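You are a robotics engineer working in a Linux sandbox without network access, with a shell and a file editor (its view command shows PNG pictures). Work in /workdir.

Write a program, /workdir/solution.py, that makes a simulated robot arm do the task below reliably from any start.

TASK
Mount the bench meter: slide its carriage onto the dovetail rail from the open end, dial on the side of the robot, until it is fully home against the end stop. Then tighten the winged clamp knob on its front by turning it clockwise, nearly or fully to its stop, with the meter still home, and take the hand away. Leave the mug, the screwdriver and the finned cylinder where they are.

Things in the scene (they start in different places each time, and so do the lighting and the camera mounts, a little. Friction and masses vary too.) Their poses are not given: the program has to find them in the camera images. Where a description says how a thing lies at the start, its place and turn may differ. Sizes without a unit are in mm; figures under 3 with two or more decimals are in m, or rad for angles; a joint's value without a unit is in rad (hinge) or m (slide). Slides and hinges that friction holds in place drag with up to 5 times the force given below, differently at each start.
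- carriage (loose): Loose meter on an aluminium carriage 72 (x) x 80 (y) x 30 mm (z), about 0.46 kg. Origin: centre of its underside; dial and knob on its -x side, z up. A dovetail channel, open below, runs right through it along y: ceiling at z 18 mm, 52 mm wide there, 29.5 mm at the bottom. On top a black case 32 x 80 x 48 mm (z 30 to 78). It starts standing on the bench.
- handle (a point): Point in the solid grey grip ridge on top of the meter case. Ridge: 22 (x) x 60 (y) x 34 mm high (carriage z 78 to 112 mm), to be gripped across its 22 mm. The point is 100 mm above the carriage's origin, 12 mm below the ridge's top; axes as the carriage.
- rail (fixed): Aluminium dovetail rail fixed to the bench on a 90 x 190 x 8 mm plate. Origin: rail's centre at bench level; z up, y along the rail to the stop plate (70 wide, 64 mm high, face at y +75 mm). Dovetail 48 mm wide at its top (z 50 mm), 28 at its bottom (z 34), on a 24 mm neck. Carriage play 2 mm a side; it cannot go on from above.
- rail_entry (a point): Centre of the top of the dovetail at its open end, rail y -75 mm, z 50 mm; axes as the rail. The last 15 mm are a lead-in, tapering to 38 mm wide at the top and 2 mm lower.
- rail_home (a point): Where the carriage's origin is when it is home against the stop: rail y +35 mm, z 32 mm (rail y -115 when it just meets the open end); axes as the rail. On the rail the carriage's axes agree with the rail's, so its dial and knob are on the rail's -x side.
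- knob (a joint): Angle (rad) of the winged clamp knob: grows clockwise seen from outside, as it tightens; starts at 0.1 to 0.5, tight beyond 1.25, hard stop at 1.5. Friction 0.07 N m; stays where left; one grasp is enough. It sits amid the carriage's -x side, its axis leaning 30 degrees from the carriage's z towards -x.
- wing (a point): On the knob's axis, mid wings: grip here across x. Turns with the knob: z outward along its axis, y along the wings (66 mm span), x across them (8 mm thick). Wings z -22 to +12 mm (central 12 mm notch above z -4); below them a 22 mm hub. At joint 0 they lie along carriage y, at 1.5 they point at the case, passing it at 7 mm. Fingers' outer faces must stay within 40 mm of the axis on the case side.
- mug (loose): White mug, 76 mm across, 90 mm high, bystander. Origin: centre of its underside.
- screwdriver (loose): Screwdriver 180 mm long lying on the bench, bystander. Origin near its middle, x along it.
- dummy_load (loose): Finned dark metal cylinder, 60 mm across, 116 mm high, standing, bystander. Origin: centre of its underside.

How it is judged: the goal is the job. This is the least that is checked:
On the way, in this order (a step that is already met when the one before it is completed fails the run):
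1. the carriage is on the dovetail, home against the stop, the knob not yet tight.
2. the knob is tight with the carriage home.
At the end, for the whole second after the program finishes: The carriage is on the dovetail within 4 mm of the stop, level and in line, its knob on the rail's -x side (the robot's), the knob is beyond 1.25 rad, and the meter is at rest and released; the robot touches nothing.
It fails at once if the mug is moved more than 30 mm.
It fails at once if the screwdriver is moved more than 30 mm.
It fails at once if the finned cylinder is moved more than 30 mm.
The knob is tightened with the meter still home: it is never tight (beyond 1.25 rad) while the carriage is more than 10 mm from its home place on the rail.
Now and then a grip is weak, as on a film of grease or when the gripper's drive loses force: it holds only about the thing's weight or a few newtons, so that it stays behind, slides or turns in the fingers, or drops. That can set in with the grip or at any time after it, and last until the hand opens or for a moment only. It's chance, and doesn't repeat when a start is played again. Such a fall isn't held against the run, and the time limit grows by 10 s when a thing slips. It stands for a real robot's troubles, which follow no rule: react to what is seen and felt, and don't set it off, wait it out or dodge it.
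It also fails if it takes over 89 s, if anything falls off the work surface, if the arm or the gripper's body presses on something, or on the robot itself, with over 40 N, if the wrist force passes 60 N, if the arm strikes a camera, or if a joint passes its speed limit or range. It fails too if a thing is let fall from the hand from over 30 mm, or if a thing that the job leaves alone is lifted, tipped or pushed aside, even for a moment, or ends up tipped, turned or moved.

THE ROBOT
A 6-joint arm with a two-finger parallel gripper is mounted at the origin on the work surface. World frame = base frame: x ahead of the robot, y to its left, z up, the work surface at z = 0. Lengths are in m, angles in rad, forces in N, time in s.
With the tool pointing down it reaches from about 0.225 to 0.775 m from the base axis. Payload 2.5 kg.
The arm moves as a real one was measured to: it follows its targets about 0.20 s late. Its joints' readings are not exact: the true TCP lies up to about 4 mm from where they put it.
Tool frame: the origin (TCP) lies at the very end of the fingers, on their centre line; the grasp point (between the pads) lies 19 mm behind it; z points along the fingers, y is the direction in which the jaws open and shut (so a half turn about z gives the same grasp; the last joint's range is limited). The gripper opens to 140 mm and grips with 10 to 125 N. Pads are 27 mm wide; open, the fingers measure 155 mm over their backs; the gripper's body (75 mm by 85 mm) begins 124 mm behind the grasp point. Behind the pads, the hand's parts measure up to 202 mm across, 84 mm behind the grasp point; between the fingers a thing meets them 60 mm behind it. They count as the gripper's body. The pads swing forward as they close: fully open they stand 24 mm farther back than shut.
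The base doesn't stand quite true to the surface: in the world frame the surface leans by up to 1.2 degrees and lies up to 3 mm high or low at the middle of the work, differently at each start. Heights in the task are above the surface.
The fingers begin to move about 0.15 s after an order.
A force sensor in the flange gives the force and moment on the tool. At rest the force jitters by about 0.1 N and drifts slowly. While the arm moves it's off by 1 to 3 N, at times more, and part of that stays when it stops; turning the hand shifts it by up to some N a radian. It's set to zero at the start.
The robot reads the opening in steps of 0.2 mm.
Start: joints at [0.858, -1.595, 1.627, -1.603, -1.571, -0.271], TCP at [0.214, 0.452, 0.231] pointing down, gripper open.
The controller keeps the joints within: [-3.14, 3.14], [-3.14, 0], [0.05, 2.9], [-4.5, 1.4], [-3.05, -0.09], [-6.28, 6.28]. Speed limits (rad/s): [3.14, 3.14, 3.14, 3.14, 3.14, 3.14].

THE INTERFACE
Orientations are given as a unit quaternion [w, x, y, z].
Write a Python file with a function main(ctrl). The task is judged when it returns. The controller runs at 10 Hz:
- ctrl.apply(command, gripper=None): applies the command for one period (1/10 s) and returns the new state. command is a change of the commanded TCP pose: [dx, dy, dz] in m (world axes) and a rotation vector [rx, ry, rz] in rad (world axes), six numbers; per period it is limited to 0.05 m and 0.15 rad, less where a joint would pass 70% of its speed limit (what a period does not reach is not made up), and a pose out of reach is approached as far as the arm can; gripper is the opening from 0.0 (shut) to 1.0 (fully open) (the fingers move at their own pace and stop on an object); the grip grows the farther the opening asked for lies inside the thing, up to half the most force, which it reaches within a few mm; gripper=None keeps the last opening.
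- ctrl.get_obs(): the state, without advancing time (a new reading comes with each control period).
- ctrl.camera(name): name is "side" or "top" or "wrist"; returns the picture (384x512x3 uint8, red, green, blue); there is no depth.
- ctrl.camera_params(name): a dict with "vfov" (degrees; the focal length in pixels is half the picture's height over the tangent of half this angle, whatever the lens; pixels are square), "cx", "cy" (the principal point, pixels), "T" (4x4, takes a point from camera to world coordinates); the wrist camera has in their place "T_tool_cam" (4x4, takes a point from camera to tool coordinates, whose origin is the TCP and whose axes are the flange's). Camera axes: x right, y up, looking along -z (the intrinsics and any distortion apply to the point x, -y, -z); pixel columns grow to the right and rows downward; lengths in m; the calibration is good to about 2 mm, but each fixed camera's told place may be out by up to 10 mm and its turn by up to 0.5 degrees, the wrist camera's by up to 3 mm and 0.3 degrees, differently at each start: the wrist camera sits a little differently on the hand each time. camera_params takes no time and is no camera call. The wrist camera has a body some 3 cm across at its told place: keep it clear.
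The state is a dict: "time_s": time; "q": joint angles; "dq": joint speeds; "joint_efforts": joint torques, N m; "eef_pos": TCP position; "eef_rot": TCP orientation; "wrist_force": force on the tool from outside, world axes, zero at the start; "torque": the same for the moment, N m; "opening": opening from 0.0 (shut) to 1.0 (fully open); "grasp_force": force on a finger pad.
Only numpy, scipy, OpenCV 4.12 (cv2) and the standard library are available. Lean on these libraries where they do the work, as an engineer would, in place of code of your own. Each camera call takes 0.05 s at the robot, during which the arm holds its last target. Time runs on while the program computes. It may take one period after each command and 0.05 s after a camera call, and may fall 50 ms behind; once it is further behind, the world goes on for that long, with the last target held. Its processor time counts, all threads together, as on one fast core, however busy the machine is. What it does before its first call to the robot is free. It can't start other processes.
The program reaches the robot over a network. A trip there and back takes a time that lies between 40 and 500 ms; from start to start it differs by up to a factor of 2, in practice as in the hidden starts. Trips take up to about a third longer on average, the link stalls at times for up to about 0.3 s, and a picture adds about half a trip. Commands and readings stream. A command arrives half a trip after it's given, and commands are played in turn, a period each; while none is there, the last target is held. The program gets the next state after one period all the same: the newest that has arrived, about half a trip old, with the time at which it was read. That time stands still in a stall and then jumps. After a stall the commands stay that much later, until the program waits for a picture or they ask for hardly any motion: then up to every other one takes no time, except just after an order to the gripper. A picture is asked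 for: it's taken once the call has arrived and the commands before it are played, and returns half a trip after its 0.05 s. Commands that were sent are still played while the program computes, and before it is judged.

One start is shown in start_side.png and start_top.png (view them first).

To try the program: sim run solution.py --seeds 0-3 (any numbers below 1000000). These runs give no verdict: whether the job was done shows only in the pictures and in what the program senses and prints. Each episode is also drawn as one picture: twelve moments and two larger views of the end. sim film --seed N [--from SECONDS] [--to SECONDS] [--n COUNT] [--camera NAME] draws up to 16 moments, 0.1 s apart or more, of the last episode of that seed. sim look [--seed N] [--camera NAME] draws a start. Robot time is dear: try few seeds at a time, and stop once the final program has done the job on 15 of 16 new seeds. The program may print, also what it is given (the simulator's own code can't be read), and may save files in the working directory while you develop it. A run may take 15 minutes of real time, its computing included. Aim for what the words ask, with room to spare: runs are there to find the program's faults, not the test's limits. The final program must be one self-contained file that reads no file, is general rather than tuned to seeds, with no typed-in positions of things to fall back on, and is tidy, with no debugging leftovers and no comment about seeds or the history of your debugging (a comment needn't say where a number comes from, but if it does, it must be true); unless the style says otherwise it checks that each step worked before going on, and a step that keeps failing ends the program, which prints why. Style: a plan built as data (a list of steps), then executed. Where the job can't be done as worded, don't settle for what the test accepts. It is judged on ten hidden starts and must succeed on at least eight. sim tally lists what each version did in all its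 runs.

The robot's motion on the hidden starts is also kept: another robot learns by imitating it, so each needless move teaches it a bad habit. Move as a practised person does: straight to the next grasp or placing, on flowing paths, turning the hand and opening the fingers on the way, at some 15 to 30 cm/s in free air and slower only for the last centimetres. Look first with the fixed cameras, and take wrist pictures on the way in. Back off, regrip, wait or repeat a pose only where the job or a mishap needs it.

```bash
cd /workdir; ls -la; sim --help; nproc; python3 -c "import matplotlib, PIL; print('ok')"; which python3 python; python3 --version
```

View /workdir/start_side.png

View /workdir/start_top.png

```text
total 544
drwxr-xr-x  3 agent agent   4096 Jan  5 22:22 .
drwxr-xr-x 23 root  root    4096 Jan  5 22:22 ..
drwxr-xr-x  2 agent agent   4096 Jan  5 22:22 pics
-rw-r--r--  1 agent agent 288437 Jan  1  1970 start_side.png
-rw-r--r--  1 agent agent 253855 Jan  1  1970 start_top.png
usage: sim [-h] {run,look,film,tally} ...

positional arguments:
  {run,look,film,tally}

options:
  -h, --help            show this help message and exit
4
/bin/python3
/bin/python
Python 3.13.15
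Traceback (most recent call last):
  File "<string>", line 1, in <module>
    import matplotlib, PIL; print('ok')
    ^^^^^^^^^^^^^^^^^^^^^^
ModuleNotFoundError: No module named 'matplotlib'
```

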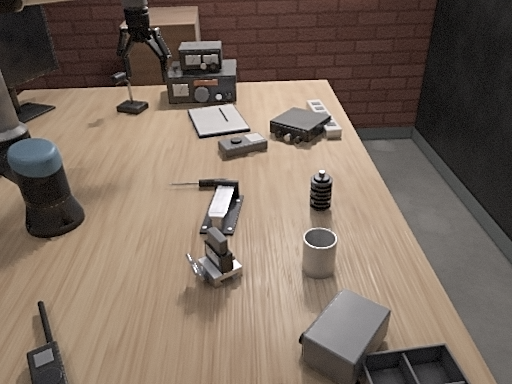

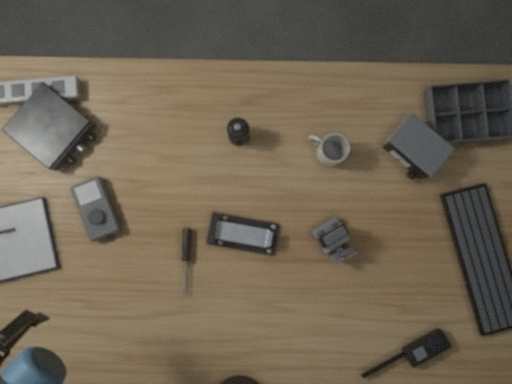

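```bash
cd /workdir; for c in run look film tally; do sim $c --help; done; ls pics; python3 -c "import cv2,scipy,numpy;print(cv2.__version__,scipy.__version__,numpy.__version__)"; for s in 1 2 3 4 5 6; do sim look --seed $s --camera top;  sim look --seed $s --camera side; done; sim look --seed 1 --camera wrist; ls pics
```

```text
usage: sim run [-h] [--seeds SEEDS] [--film] program

positional arguments:
  program

options:
  -h, --help     show this help message and exit
  --seeds SEEDS
  --film
usage: sim look [-h] [--seed SEED] [--camera CAMERA]

options:
  -h, --help       show this help message and exit
  --seed SEED
  --camera CAMERA
usage: sim film [-h] [--seed SEED] [--from START] [--to STOP] [--n N]
                [--camera CAMERA]

options:
  -h, --help       show this help message and exit
  --seed SEED
  --from START
  --to STOP
  --n N
  --camera CAMERA
usage: sim tally [-h] [program]

positional arguments:
  program

options:
  -h, --help  show this help message and exit
4.12.0 1.16.1 2.3.5
picture: /workdir/pics/look_1.png
picture: /workdir/pics/look_2.png
picture: /workdir/pics/look_3.png
picture: /workdir/pics/look_4.png
picture: /workdir/pics/look_5.png
picture: /workdir/pics/look_6.png
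picture: /workdir/pics/look_7.png
picture: /workdir/pics/look_8.png
picture: /workdir/pics/look_9.png
picture: /workdir/pics/look_10.png
picture: /workdir/pics/look_11.png
picture: /workdir/pics/look_12.png
picture: /workdir/pics/look_13.png
look_1.png
look_10.png
look_11.png
look_12.png
look_13.png
look_2.png
look_3.png
look_4.png
look_5.png
look_6.png
look_7.png
look_8.png
look_9.png
```

```bash
cd /workdir; python3 -c "
import cv2,numpy as np
I=[cv2.imread(f'pics/look_{i}.png') for i in range(1,14)]
print([i.shape for i in I])
cv2.imwrite('a.png',np.vstack([np.hstack(I[0:6:2]),np.hstack(I[6:12:2])]))
cv2.imwrite('b.png',np.vstack([np.hstack(I[1:6:2]),np.hstack(I[7:12:2])]))
"
```

View /workdir/a.png

View /workdir/b.png

View /workdir/pics/look_13.png

```text
[(384, 512, 3), (384, 512, 3), (384, 512, 3), (384, 512, 3), (384, 512, 3), (384, 512, 3), (384, 512, 3), (384, 512, 3), (384, 512, 3), (384, 512, 3), (384, 512, 3), (384, 512, 3), (384, 512, 3)]
```

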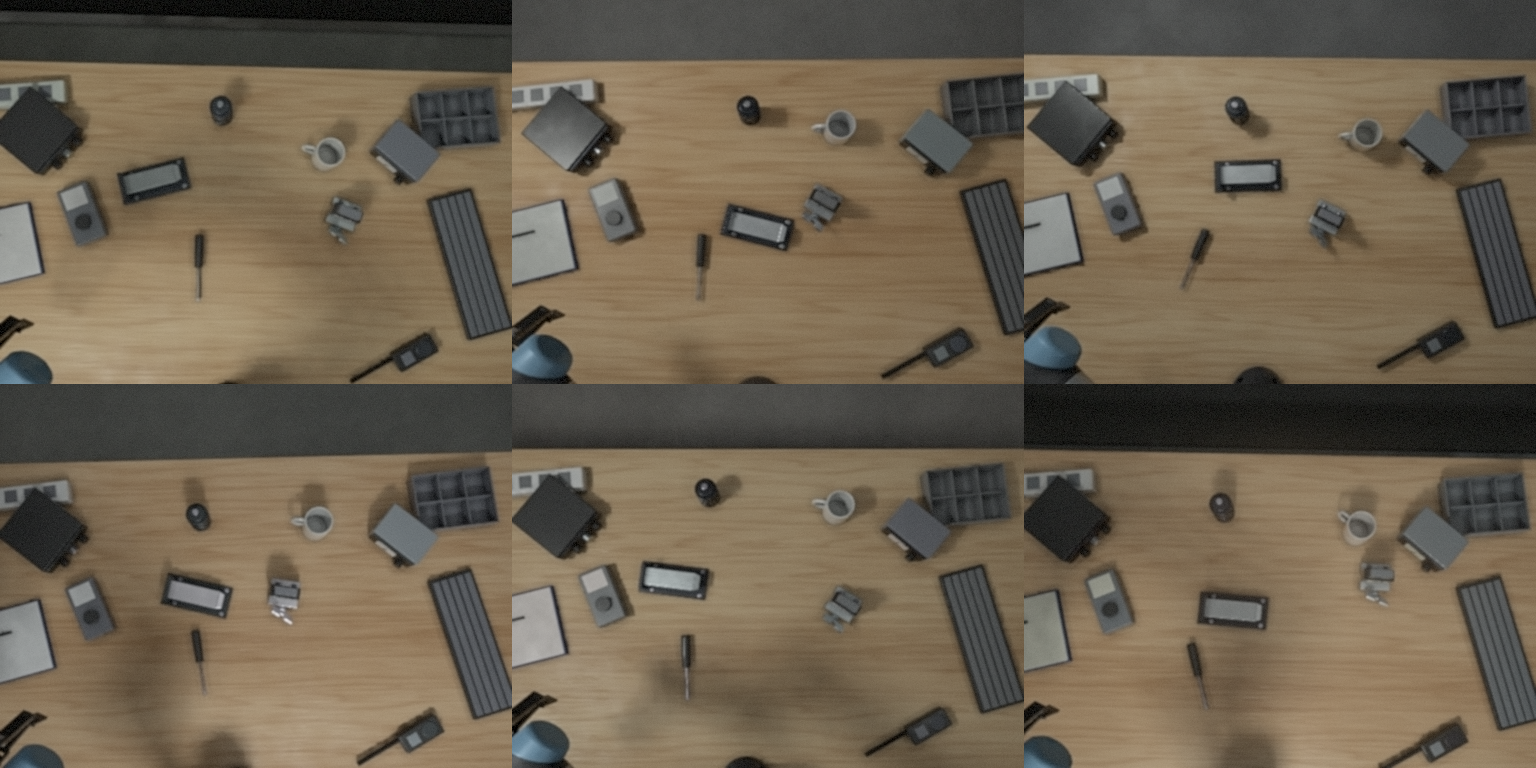

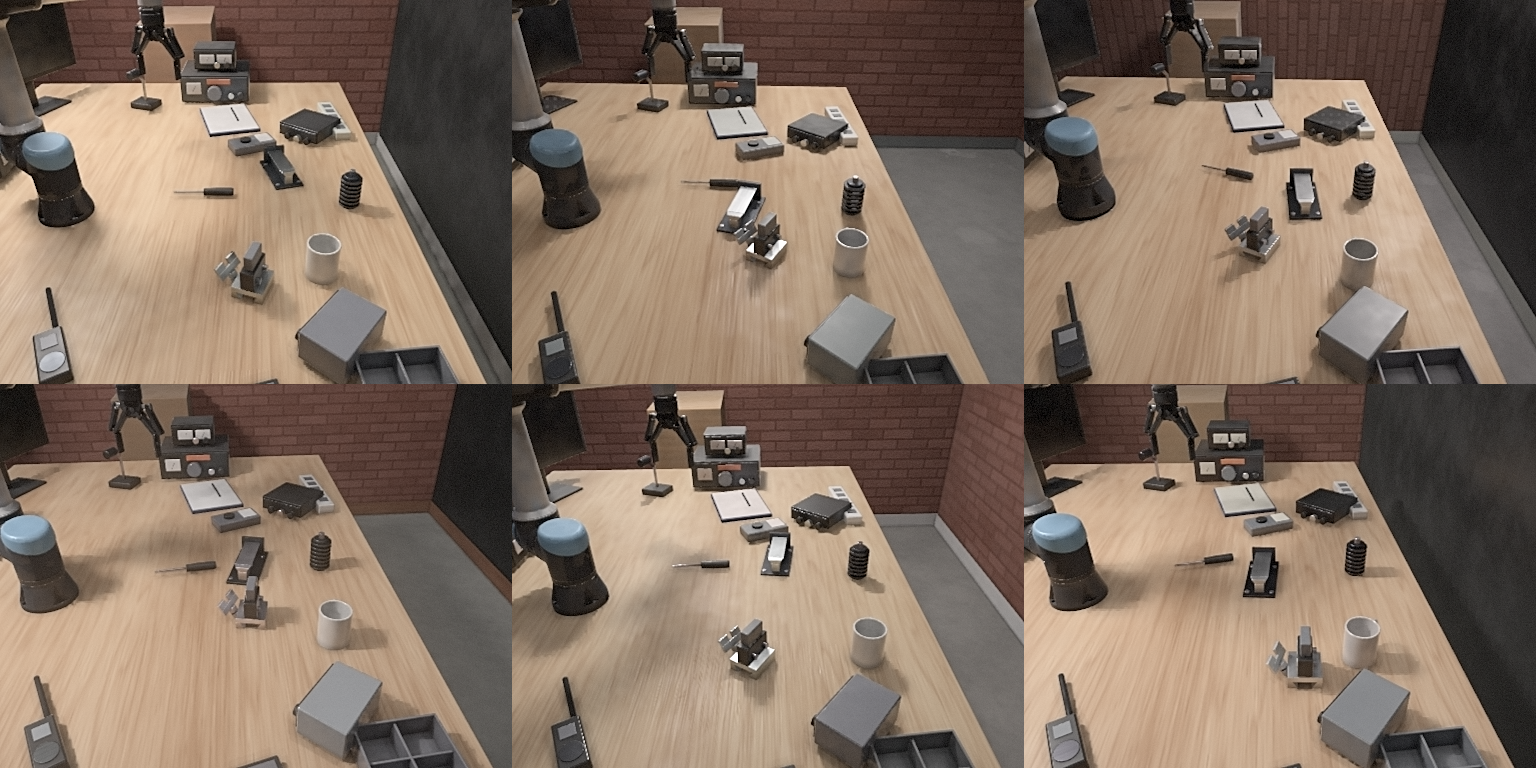

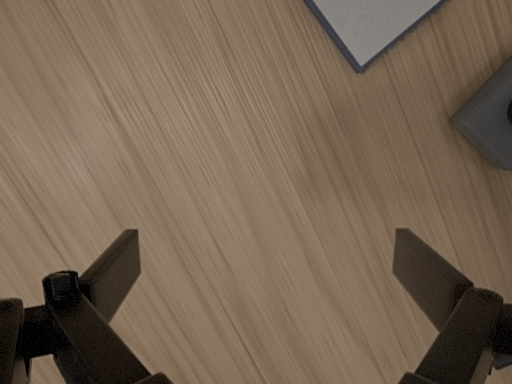

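```bash
cd /workdir; mkdir -p data; cat > p0.py <<'E'
import numpy as np, pickle
def main(ctrl):
    np.set_printoptions(precision=4,suppress=True)
    o=ctrl.get_obs(); print(o)
    d={}
    for n in ['top','side','wrist']:
        p=ctrl.camera_params(n); print(n,p)
        d[n]=(p,ctrl.camera(n)); print(ctrl.get_obs()['time_s'])
    pickle.dump(d,open('data/p0.pkl','wb'))
    for i in range(5): print(ctrl.apply([0]*6)['time_s'])
E
sim run p0.py --seeds 1
```

```text
seed 1: ran (2.21 s)
  peaks (forces smoothed over 0.04 s; joint_speed as a share of its limit): {'wrist_N': 0.03, 'joint_speed': 0.0}
  printed:
    {'time_s': 0.0, 'q': array([ 0.8577, -1.5945,  1.6272, -1.6035, -1.5708, -0.2713]), 'dq': array([-0.0003,  0.    , -0.0008,  0.0001, -0.0001,  0.0006]), 'joint_efforts': array([ -0.4696, -22.2585, -23.7227,  -2.6526,  -0.0267,   0.0038]), 'eef_pos': array([0.2138, 0.452 , 0.2312]), 'eef_rot': array([-0.    ,  0.8449,  0.535 ,  0.    ]), 'wrist_force': array([0., 0., 0.]), 'torque': array([0.008 , 0.0053, 0.003 ]), 'grasp_force': 0.0, 'opening': 1.0006857142857142}
    top {'vfov': 47.06996976976366, 'cx': 259.07130747237716, 'cy': 199.71999663005295, 'T': array([[ 0.0149,  0.9976, -0.0672,  0.4781],
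           [-0.9996,  0.0164,  0.0224, -0.0388],
           [ 0.0235,  0.0669,  0.9975,  1.2186],
           [ 0.    ,  0.    ,  0.    ,  1.    ]])}
    0.1
    side {'vfov': 46.99671638795141, 'cx': 257.1338504515104, 'cy': 191.7646760687566, 'T': array([[ 0.9997,  0.0212,  0.0132,  0.5582],
           [-0.    ,  0.5291, -0.8486, -1.0367],
           [-0.025 ,  0.8483,  0.5289,  0.7031],
           [ 0.    ,  0.    ,  0.    ,  1.    ]])}
    0.225
    wrist {'vfov': 52.97538584662319, 'cx': 252.58146701958836, 'cy': 192.97295636592844, 'T_tool_cam': array([[ 0.0001,  0.9696,  0.2445,  0.081 ],
           [ 1.    , -0.0004,  0.001 , -0.0094],
           [ 0.001 ,  0.2445, -0.9696, -0.2238],
           [ 0.    ,  0.    ,  0.    ,  1.    ]])}
    0.35
    0.45
    0.55
    0.65
    0.75
    0.85
seed 1 drawn, picture: /workdir/pics/film_1_1.png
1 run
```

```bash
cd /workdir; cat > p1.py <<'E'
import numpy as np, pickle
from scipy.spatial.transform import Rotation as Ro
def down(th): return Ro.from_matrix(np.array([[np.cos(th),np.sin(th),0],[np.sin(th),-np.cos(th),0],[0,0,-1]]))
def main(ctrl):
    np.set_printoptions(precision=4,suppress=True)
    o=ctrl.get_obs(); log=[]; shots=[]
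    st=[o['eef_pos'].copy(),Ro.from_quat(o['eef_rot'],scalar_first=True)]
    def shot(n):
        im=ctrl.camera(n); shots.append((n,ctrl.camera_params(n),im,ctrl.get_obs()))
    def mv(p,R,T,g=None,settle=4):
        p0,R0=st; rv=(R*R0.inv()).as_rotvec(); n=int(T*10); t=np.arange(n+1)/n; s=t**3*(10-15*t+6*t*t)
        for ds,ss in zip(list(np.diff(s))+[0]*settle,list(s[1:])+[1]*settle):
            log.append((p0+(p-p0)*ss,ctrl.apply(np.r_[(p-p0)*ds,rv*ds],g)))
        st[:]=[np.array(p),R]
    shot('top');shot('side')
    P=ctrl.camera_params('top'); f=192/np.tan(np.radians(P['vfov']/2))
    def bp(u,v,z):
        d=P['T'][:3,:3]@[(u-P['cx'])/f,-(v-P['cy'])/f,-1]; c=P['T'][:3,3]; return c+d*(z-c[2])/d[2]
    r=bp(154,181,.02); c=bp(345,213,.08); r[2]=c[2]=0; print(r,c)
    D=down(np.pi/2)
    mv(r+[0,0,.2],D,2,settle=0); shot('wrist'); mv(st[0],D,.3); shot('wrist')
    mv(r+[0,0,.11],D,1); shot('wrist')
    mv(r+[0,-.13,.115],D,1); shot('wrist')
    for rv in ([.6,0,0],[0,-.6,0],[-.4,0.3,0]):
        Q=Ro.from_rotvec(rv); mv(r+[0,0,.04]+Q.apply([0,0,.13]),Q*D,2); shot('wrist')
    mv(c+[0,0,.22],D,3); shot('wrist')
    mv(c+[0,0,.14],down(1.2),1); shot('wrist')
    for rv,th in (([.6,0,0],1.57),([-.2,-.5,0],1.2),([-.3,-.8,0],0),([-.8,0.3,0],1.2)):
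        Q=Ro.from_rotvec(rv); mv(c+[0,0,.08]+Q.apply([0,0,.10]),Q*down(th),2.5); shot('wrist')
    pickle.dump((shots,log),open('data/p1.pkl','wb'))
E
sim run p1.py --seeds 1; python3 -c "
import pickle,cv2,numpy as np
s,l=pickle.load(open('data/p1.pkl','rb'))
I=[x[2][...,::-1] for x in s[3:]]
cv2.imwrite('a.png',np.vstack([np.hstack(I[i:i+3]) for i in (0,3)]))
cv2.imwrite('b.png',np.vstack([np.hstack(I[i:i+3]) for i in (6,9)]))
np.set_printoptions(precision=4,suppress=True)
for p,o in l[:45]: print(round(o['time_s'],3),p,o['eef_pos'],o['wrist_force'].round(1))
print(s[2][3])
"
```

View /workdir/a.png

View /workdir/b.png

```text
seed 1: ran (32.42 s)
  peaks (forces smoothed over 0.04 s; joint_speed as a share of its limit): {'wrist_N': 1.81, 'joint_speed': 0.54}
  printed:
    [0.6052 0.2206 0.    ] [ 0.524 -0.288  0.   ]
seed 1 drawn, picture: /workdir/pics/film_2_1.png
1 run
0.325 [0.2142 0.4517 0.2312] [0.2138 0.452  0.2312] [-0.   0.1  0. ]
0.425 [0.2171 0.45   0.2309] [0.2139 0.4519 0.2312] [-0.1  0.2 -0.1]
0.525 [0.2242 0.4459 0.2304] [0.2146 0.4515 0.2311] [-0.2  0.4  0.2]
0.625 [0.2365 0.4386 0.2294] [0.2173 0.45   0.231 ] [-0.2  0.7 -0.1]
0.725 [0.2543 0.4281 0.228 ] [0.2233 0.4464 0.2305] [-0.8  0.5 -1. ]
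0.825 [0.2776 0.4143 0.2261] [0.2339 0.4404 0.2297] [-0.8  0.8 -0.2]
0.925 [0.3058 0.3976 0.2239] [0.2496 0.4313 0.2284] [-1.2  1.  -0.5]
1.025 [0.338  0.3786 0.2213] [0.2707 0.4193 0.2268] [-0.9  0.8  0. ]
1.125 [0.3731 0.3579 0.2185] [0.2966 0.4045 0.2247] [-0.4  1.  -0.3]
1.225 [0.4095 0.3363 0.2156] [0.3267 0.3872 0.2224] [-0.6  1.1  0.1]
1.325 [0.446  0.3148 0.2127] [0.3599 0.368  0.2198] [0.6 1.4 0.4]
1.425 [0.481  0.2941 0.2099] [0.395  0.3475 0.2171] [ 2.2  1.9 -0.5]
1.525 [0.5132 0.275  0.2073] [0.4306 0.3265 0.2144] [1.2 1.4 0.3]
1.625 [0.5414 0.2584 0.2051] [0.4654 0.3059 0.2117] [ 0.8  2.  -0.6]
1.725 [0.5647 0.2446 0.2032] [0.498  0.2863 0.2091] [ 0.9  1.3 -0.1]
1.825 [0.5826 0.234  0.2018] [0.5272 0.2686 0.2067] [2.1 2.1 0.9]
1.925 [0.5948 0.2268 0.2008] [0.5521 0.2533 0.2046] [2.6 1.6 0.3]
2.025 [0.6019 0.2226 0.2003] [0.5719 0.2411 0.2029] [ 2.1  1.6 -0.3]
2.125 [0.6048 0.2209 0.2   ] [0.5865 0.2321 0.2016] [1.9 2.2 0. ]
2.225 [0.6052 0.2206 0.2   ] [0.596  0.2262 0.2007] [3.1 2.4 0. ]
2.458 [0.6052 0.2206 0.2   ] [0.6041 0.2213 0.2   ] [ 1.6  2.4 -0.2]
2.558 [0.6052 0.2206 0.2   ] [0.6048 0.2209 0.2   ] [ 1.5  2.6 -0.2]
2.658 [0.6052 0.2206 0.2   ] [0.6051 0.2207 0.2   ] [ 1.5  2.3 -0.1]
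2.758 [0.6052 0.2206 0.2   ] [0.6052 0.2207 0.2   ] [ 1.4  2.4 -0.1]
2.858 [0.6052 0.2206 0.2   ] [0.6052 0.2206 0.2   ] [ 1.4  2.6 -0.6]
2.958 [0.6052 0.2206 0.2   ] [0.6052 0.2206 0.2   ] [ 1.3  2.5 -0.1]
3.058 [0.6052 0.2206 0.2   ] [0.6052 0.2206 0.2   ] [ 1.6  2.3 -0.1]
3.292 [0.6052 0.2206 0.1992] [0.6053 0.2206 0.2   ] [ 1.7  2.7 -0.3]
3.392 [0.6052 0.2206 0.1948] [0.6052 0.2206 0.1998] [ 1.4  2.5 -0.1]
3.492 [0.6052 0.2206 0.1853] [0.6053 0.2207 0.1986] [1.8 2.3 0. ]
3.592 [0.6052 0.2206 0.1714] [0.6054 0.2206 0.1945] [1.9 2.4 0.1]
3.692 [0.6052 0.2206 0.155 ] [0.6055 0.2207 0.1864] [1.5 1.9 0.2]
3.792 [0.6052 0.2206 0.1386] [0.6056 0.2207 0.1744] [2.2 2.4 0.6]
3.892 [0.6052 0.2206 0.1247] [0.6056 0.2207 0.1598] [1.6 2.  0.3]
3.992 [0.6052 0.2206 0.1152] [0.6055 0.2207 0.1451] [ 1.1  2.2 -0.1]
4.092 [0.6052 0.2206 0.1108] [0.6054 0.2207 0.1317] [ 1.9  2.3 -0.5]
4.192 [0.6052 0.2206 0.11  ] [0.6053 0.2206 0.1213] [ 1.6  1.8 -0.4]
4.292 [0.6052 0.2206 0.11  ] [0.6052 0.2206 0.1149] [ 1.8  2.4 -0.2]
4.392 [0.6052 0.2206 0.11  ] [0.6052 0.2206 0.1119] [ 1.5  2.2 -0.1]
4.492 [0.6052 0.2206 0.11  ] [0.6052 0.2206 0.1107] [ 1.7  2.2 -0. ]
4.592 [0.6052 0.2206 0.11  ] [0.6052 0.2206 0.1102] [ 1.7  2.1 -0.2]
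4.817 [0.6052 0.2195 0.11  ] [0.6053 0.2206 0.1101] [ 1.8  2.4 -0. ]
4.917 [0.6052 0.2131 0.1103] [0.6052 0.2204 0.11  ] [ 1.9  2.2 -0.1]
5.017 [0.6052 0.1994 0.1108] [0.6052 0.2187 0.1101] [1.8 2.5 0.4]
5.117 [0.6052 0.1794 0.1116] [0.6052 0.2132 0.1102] [1.9 3.1 0.2]
{'time_s': 2.3583, 'q': array([ 0.1434, -1.2437,  1.2983, -1.6253, -1.5708, -1.4237]), 'dq': array([-0.0326,  0.0492, -0.0592,  0.011 ,  0.0009, -0.0648]), 'joint_efforts': array([  1.0293, -39.5514, -22.7604,  -2.6433,   0.0292,   0.1174]), 'eef_pos': array([0.6023, 0.2223, 0.2002]), 'eef_rot': array([-0.    ,  0.7084,  0.7058, -0.0001]), 'wrist_force': array([2.0322, 2.0758, 0.1204]), 'torque': array([-0.0206, -0.0685, -0.0153]), 'grasp_force': 0.0, 'opening': 1.0006857142857142}
```

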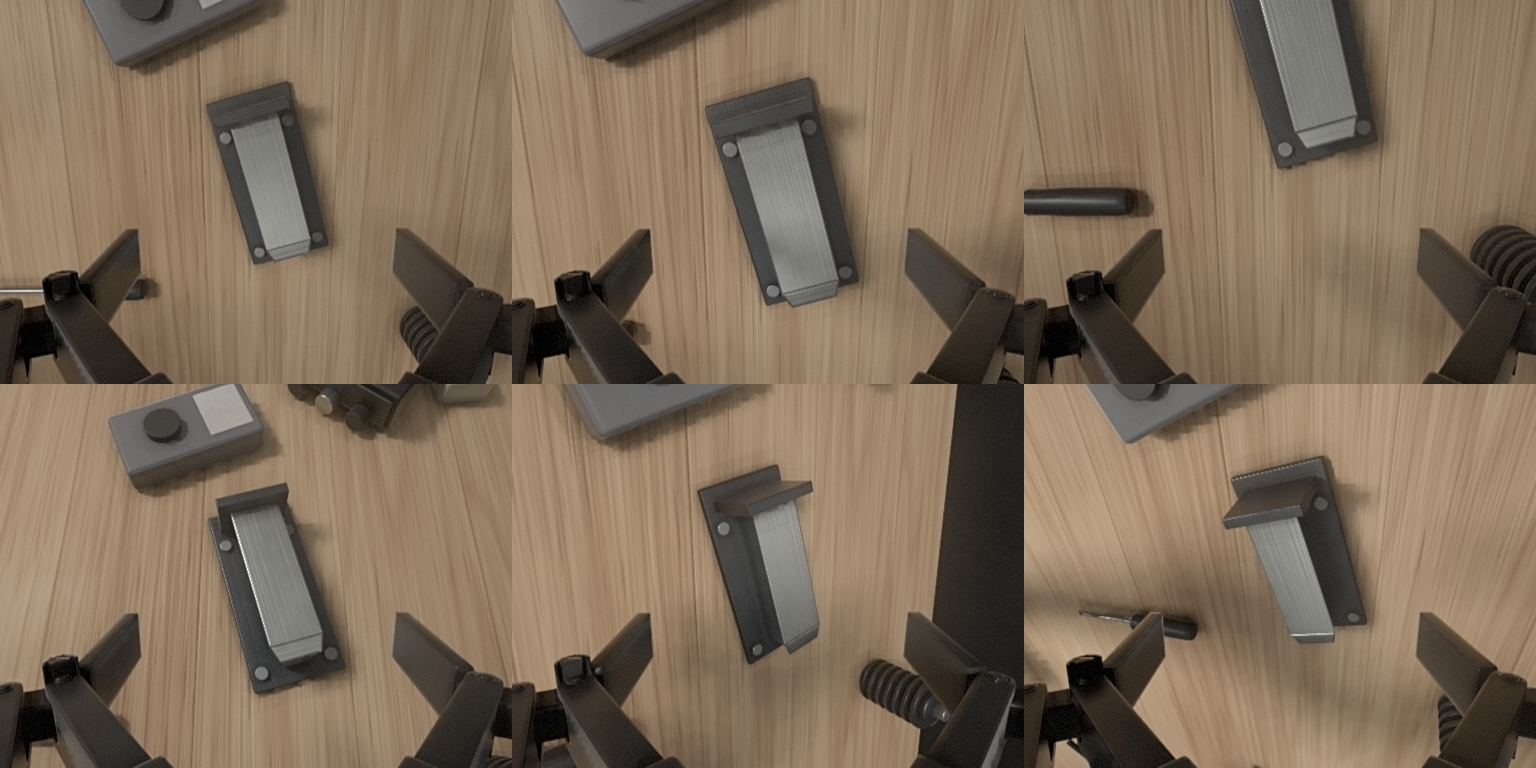

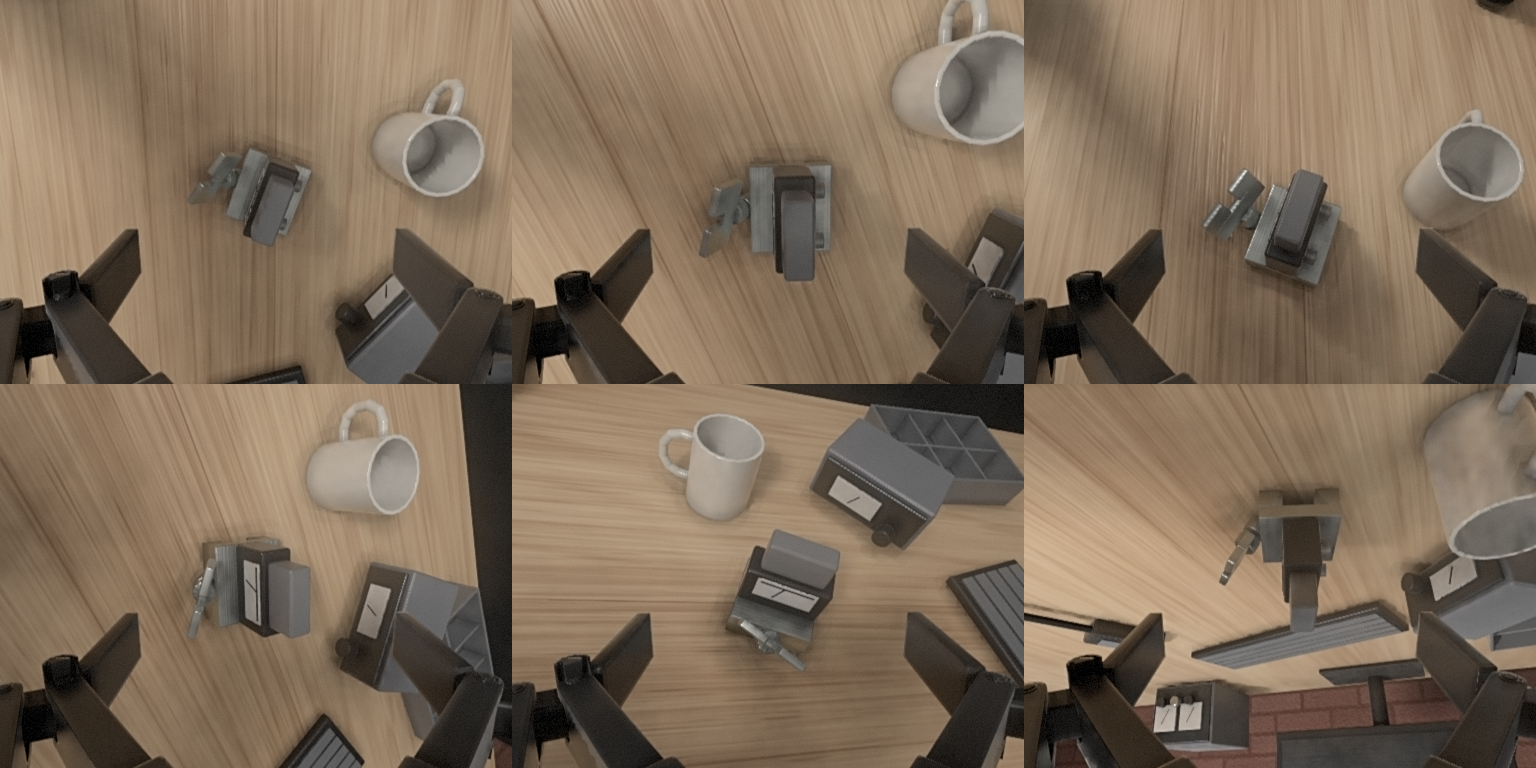

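```bash
cd /workdir; python3 -c "
import pickle,cv2,numpy as np
s,l=pickle.load(open('data/p1.pkl','rb'))
I=[x[2][...,::-1] for x in s[3:]]
def cr(i,u,v): return cv2.convertScaleAbs(cv2.resize(I[i][v-80:v+80,u-80:u+80],None,fx=4,fy=4,interpolation=cv2.INTER_CUBIC),alpha=1.4)
C=[cr(7,255,215),cr(8,250,225),cr(9,250,205),cr(10,270,215),cr(11,260,175),cr(2,295,100)]
cv2.imwrite('a.png',np.vstack([np.hstack(C[i:i+3]) for i in (0,3)]))
"
```

View /workdir/a.png

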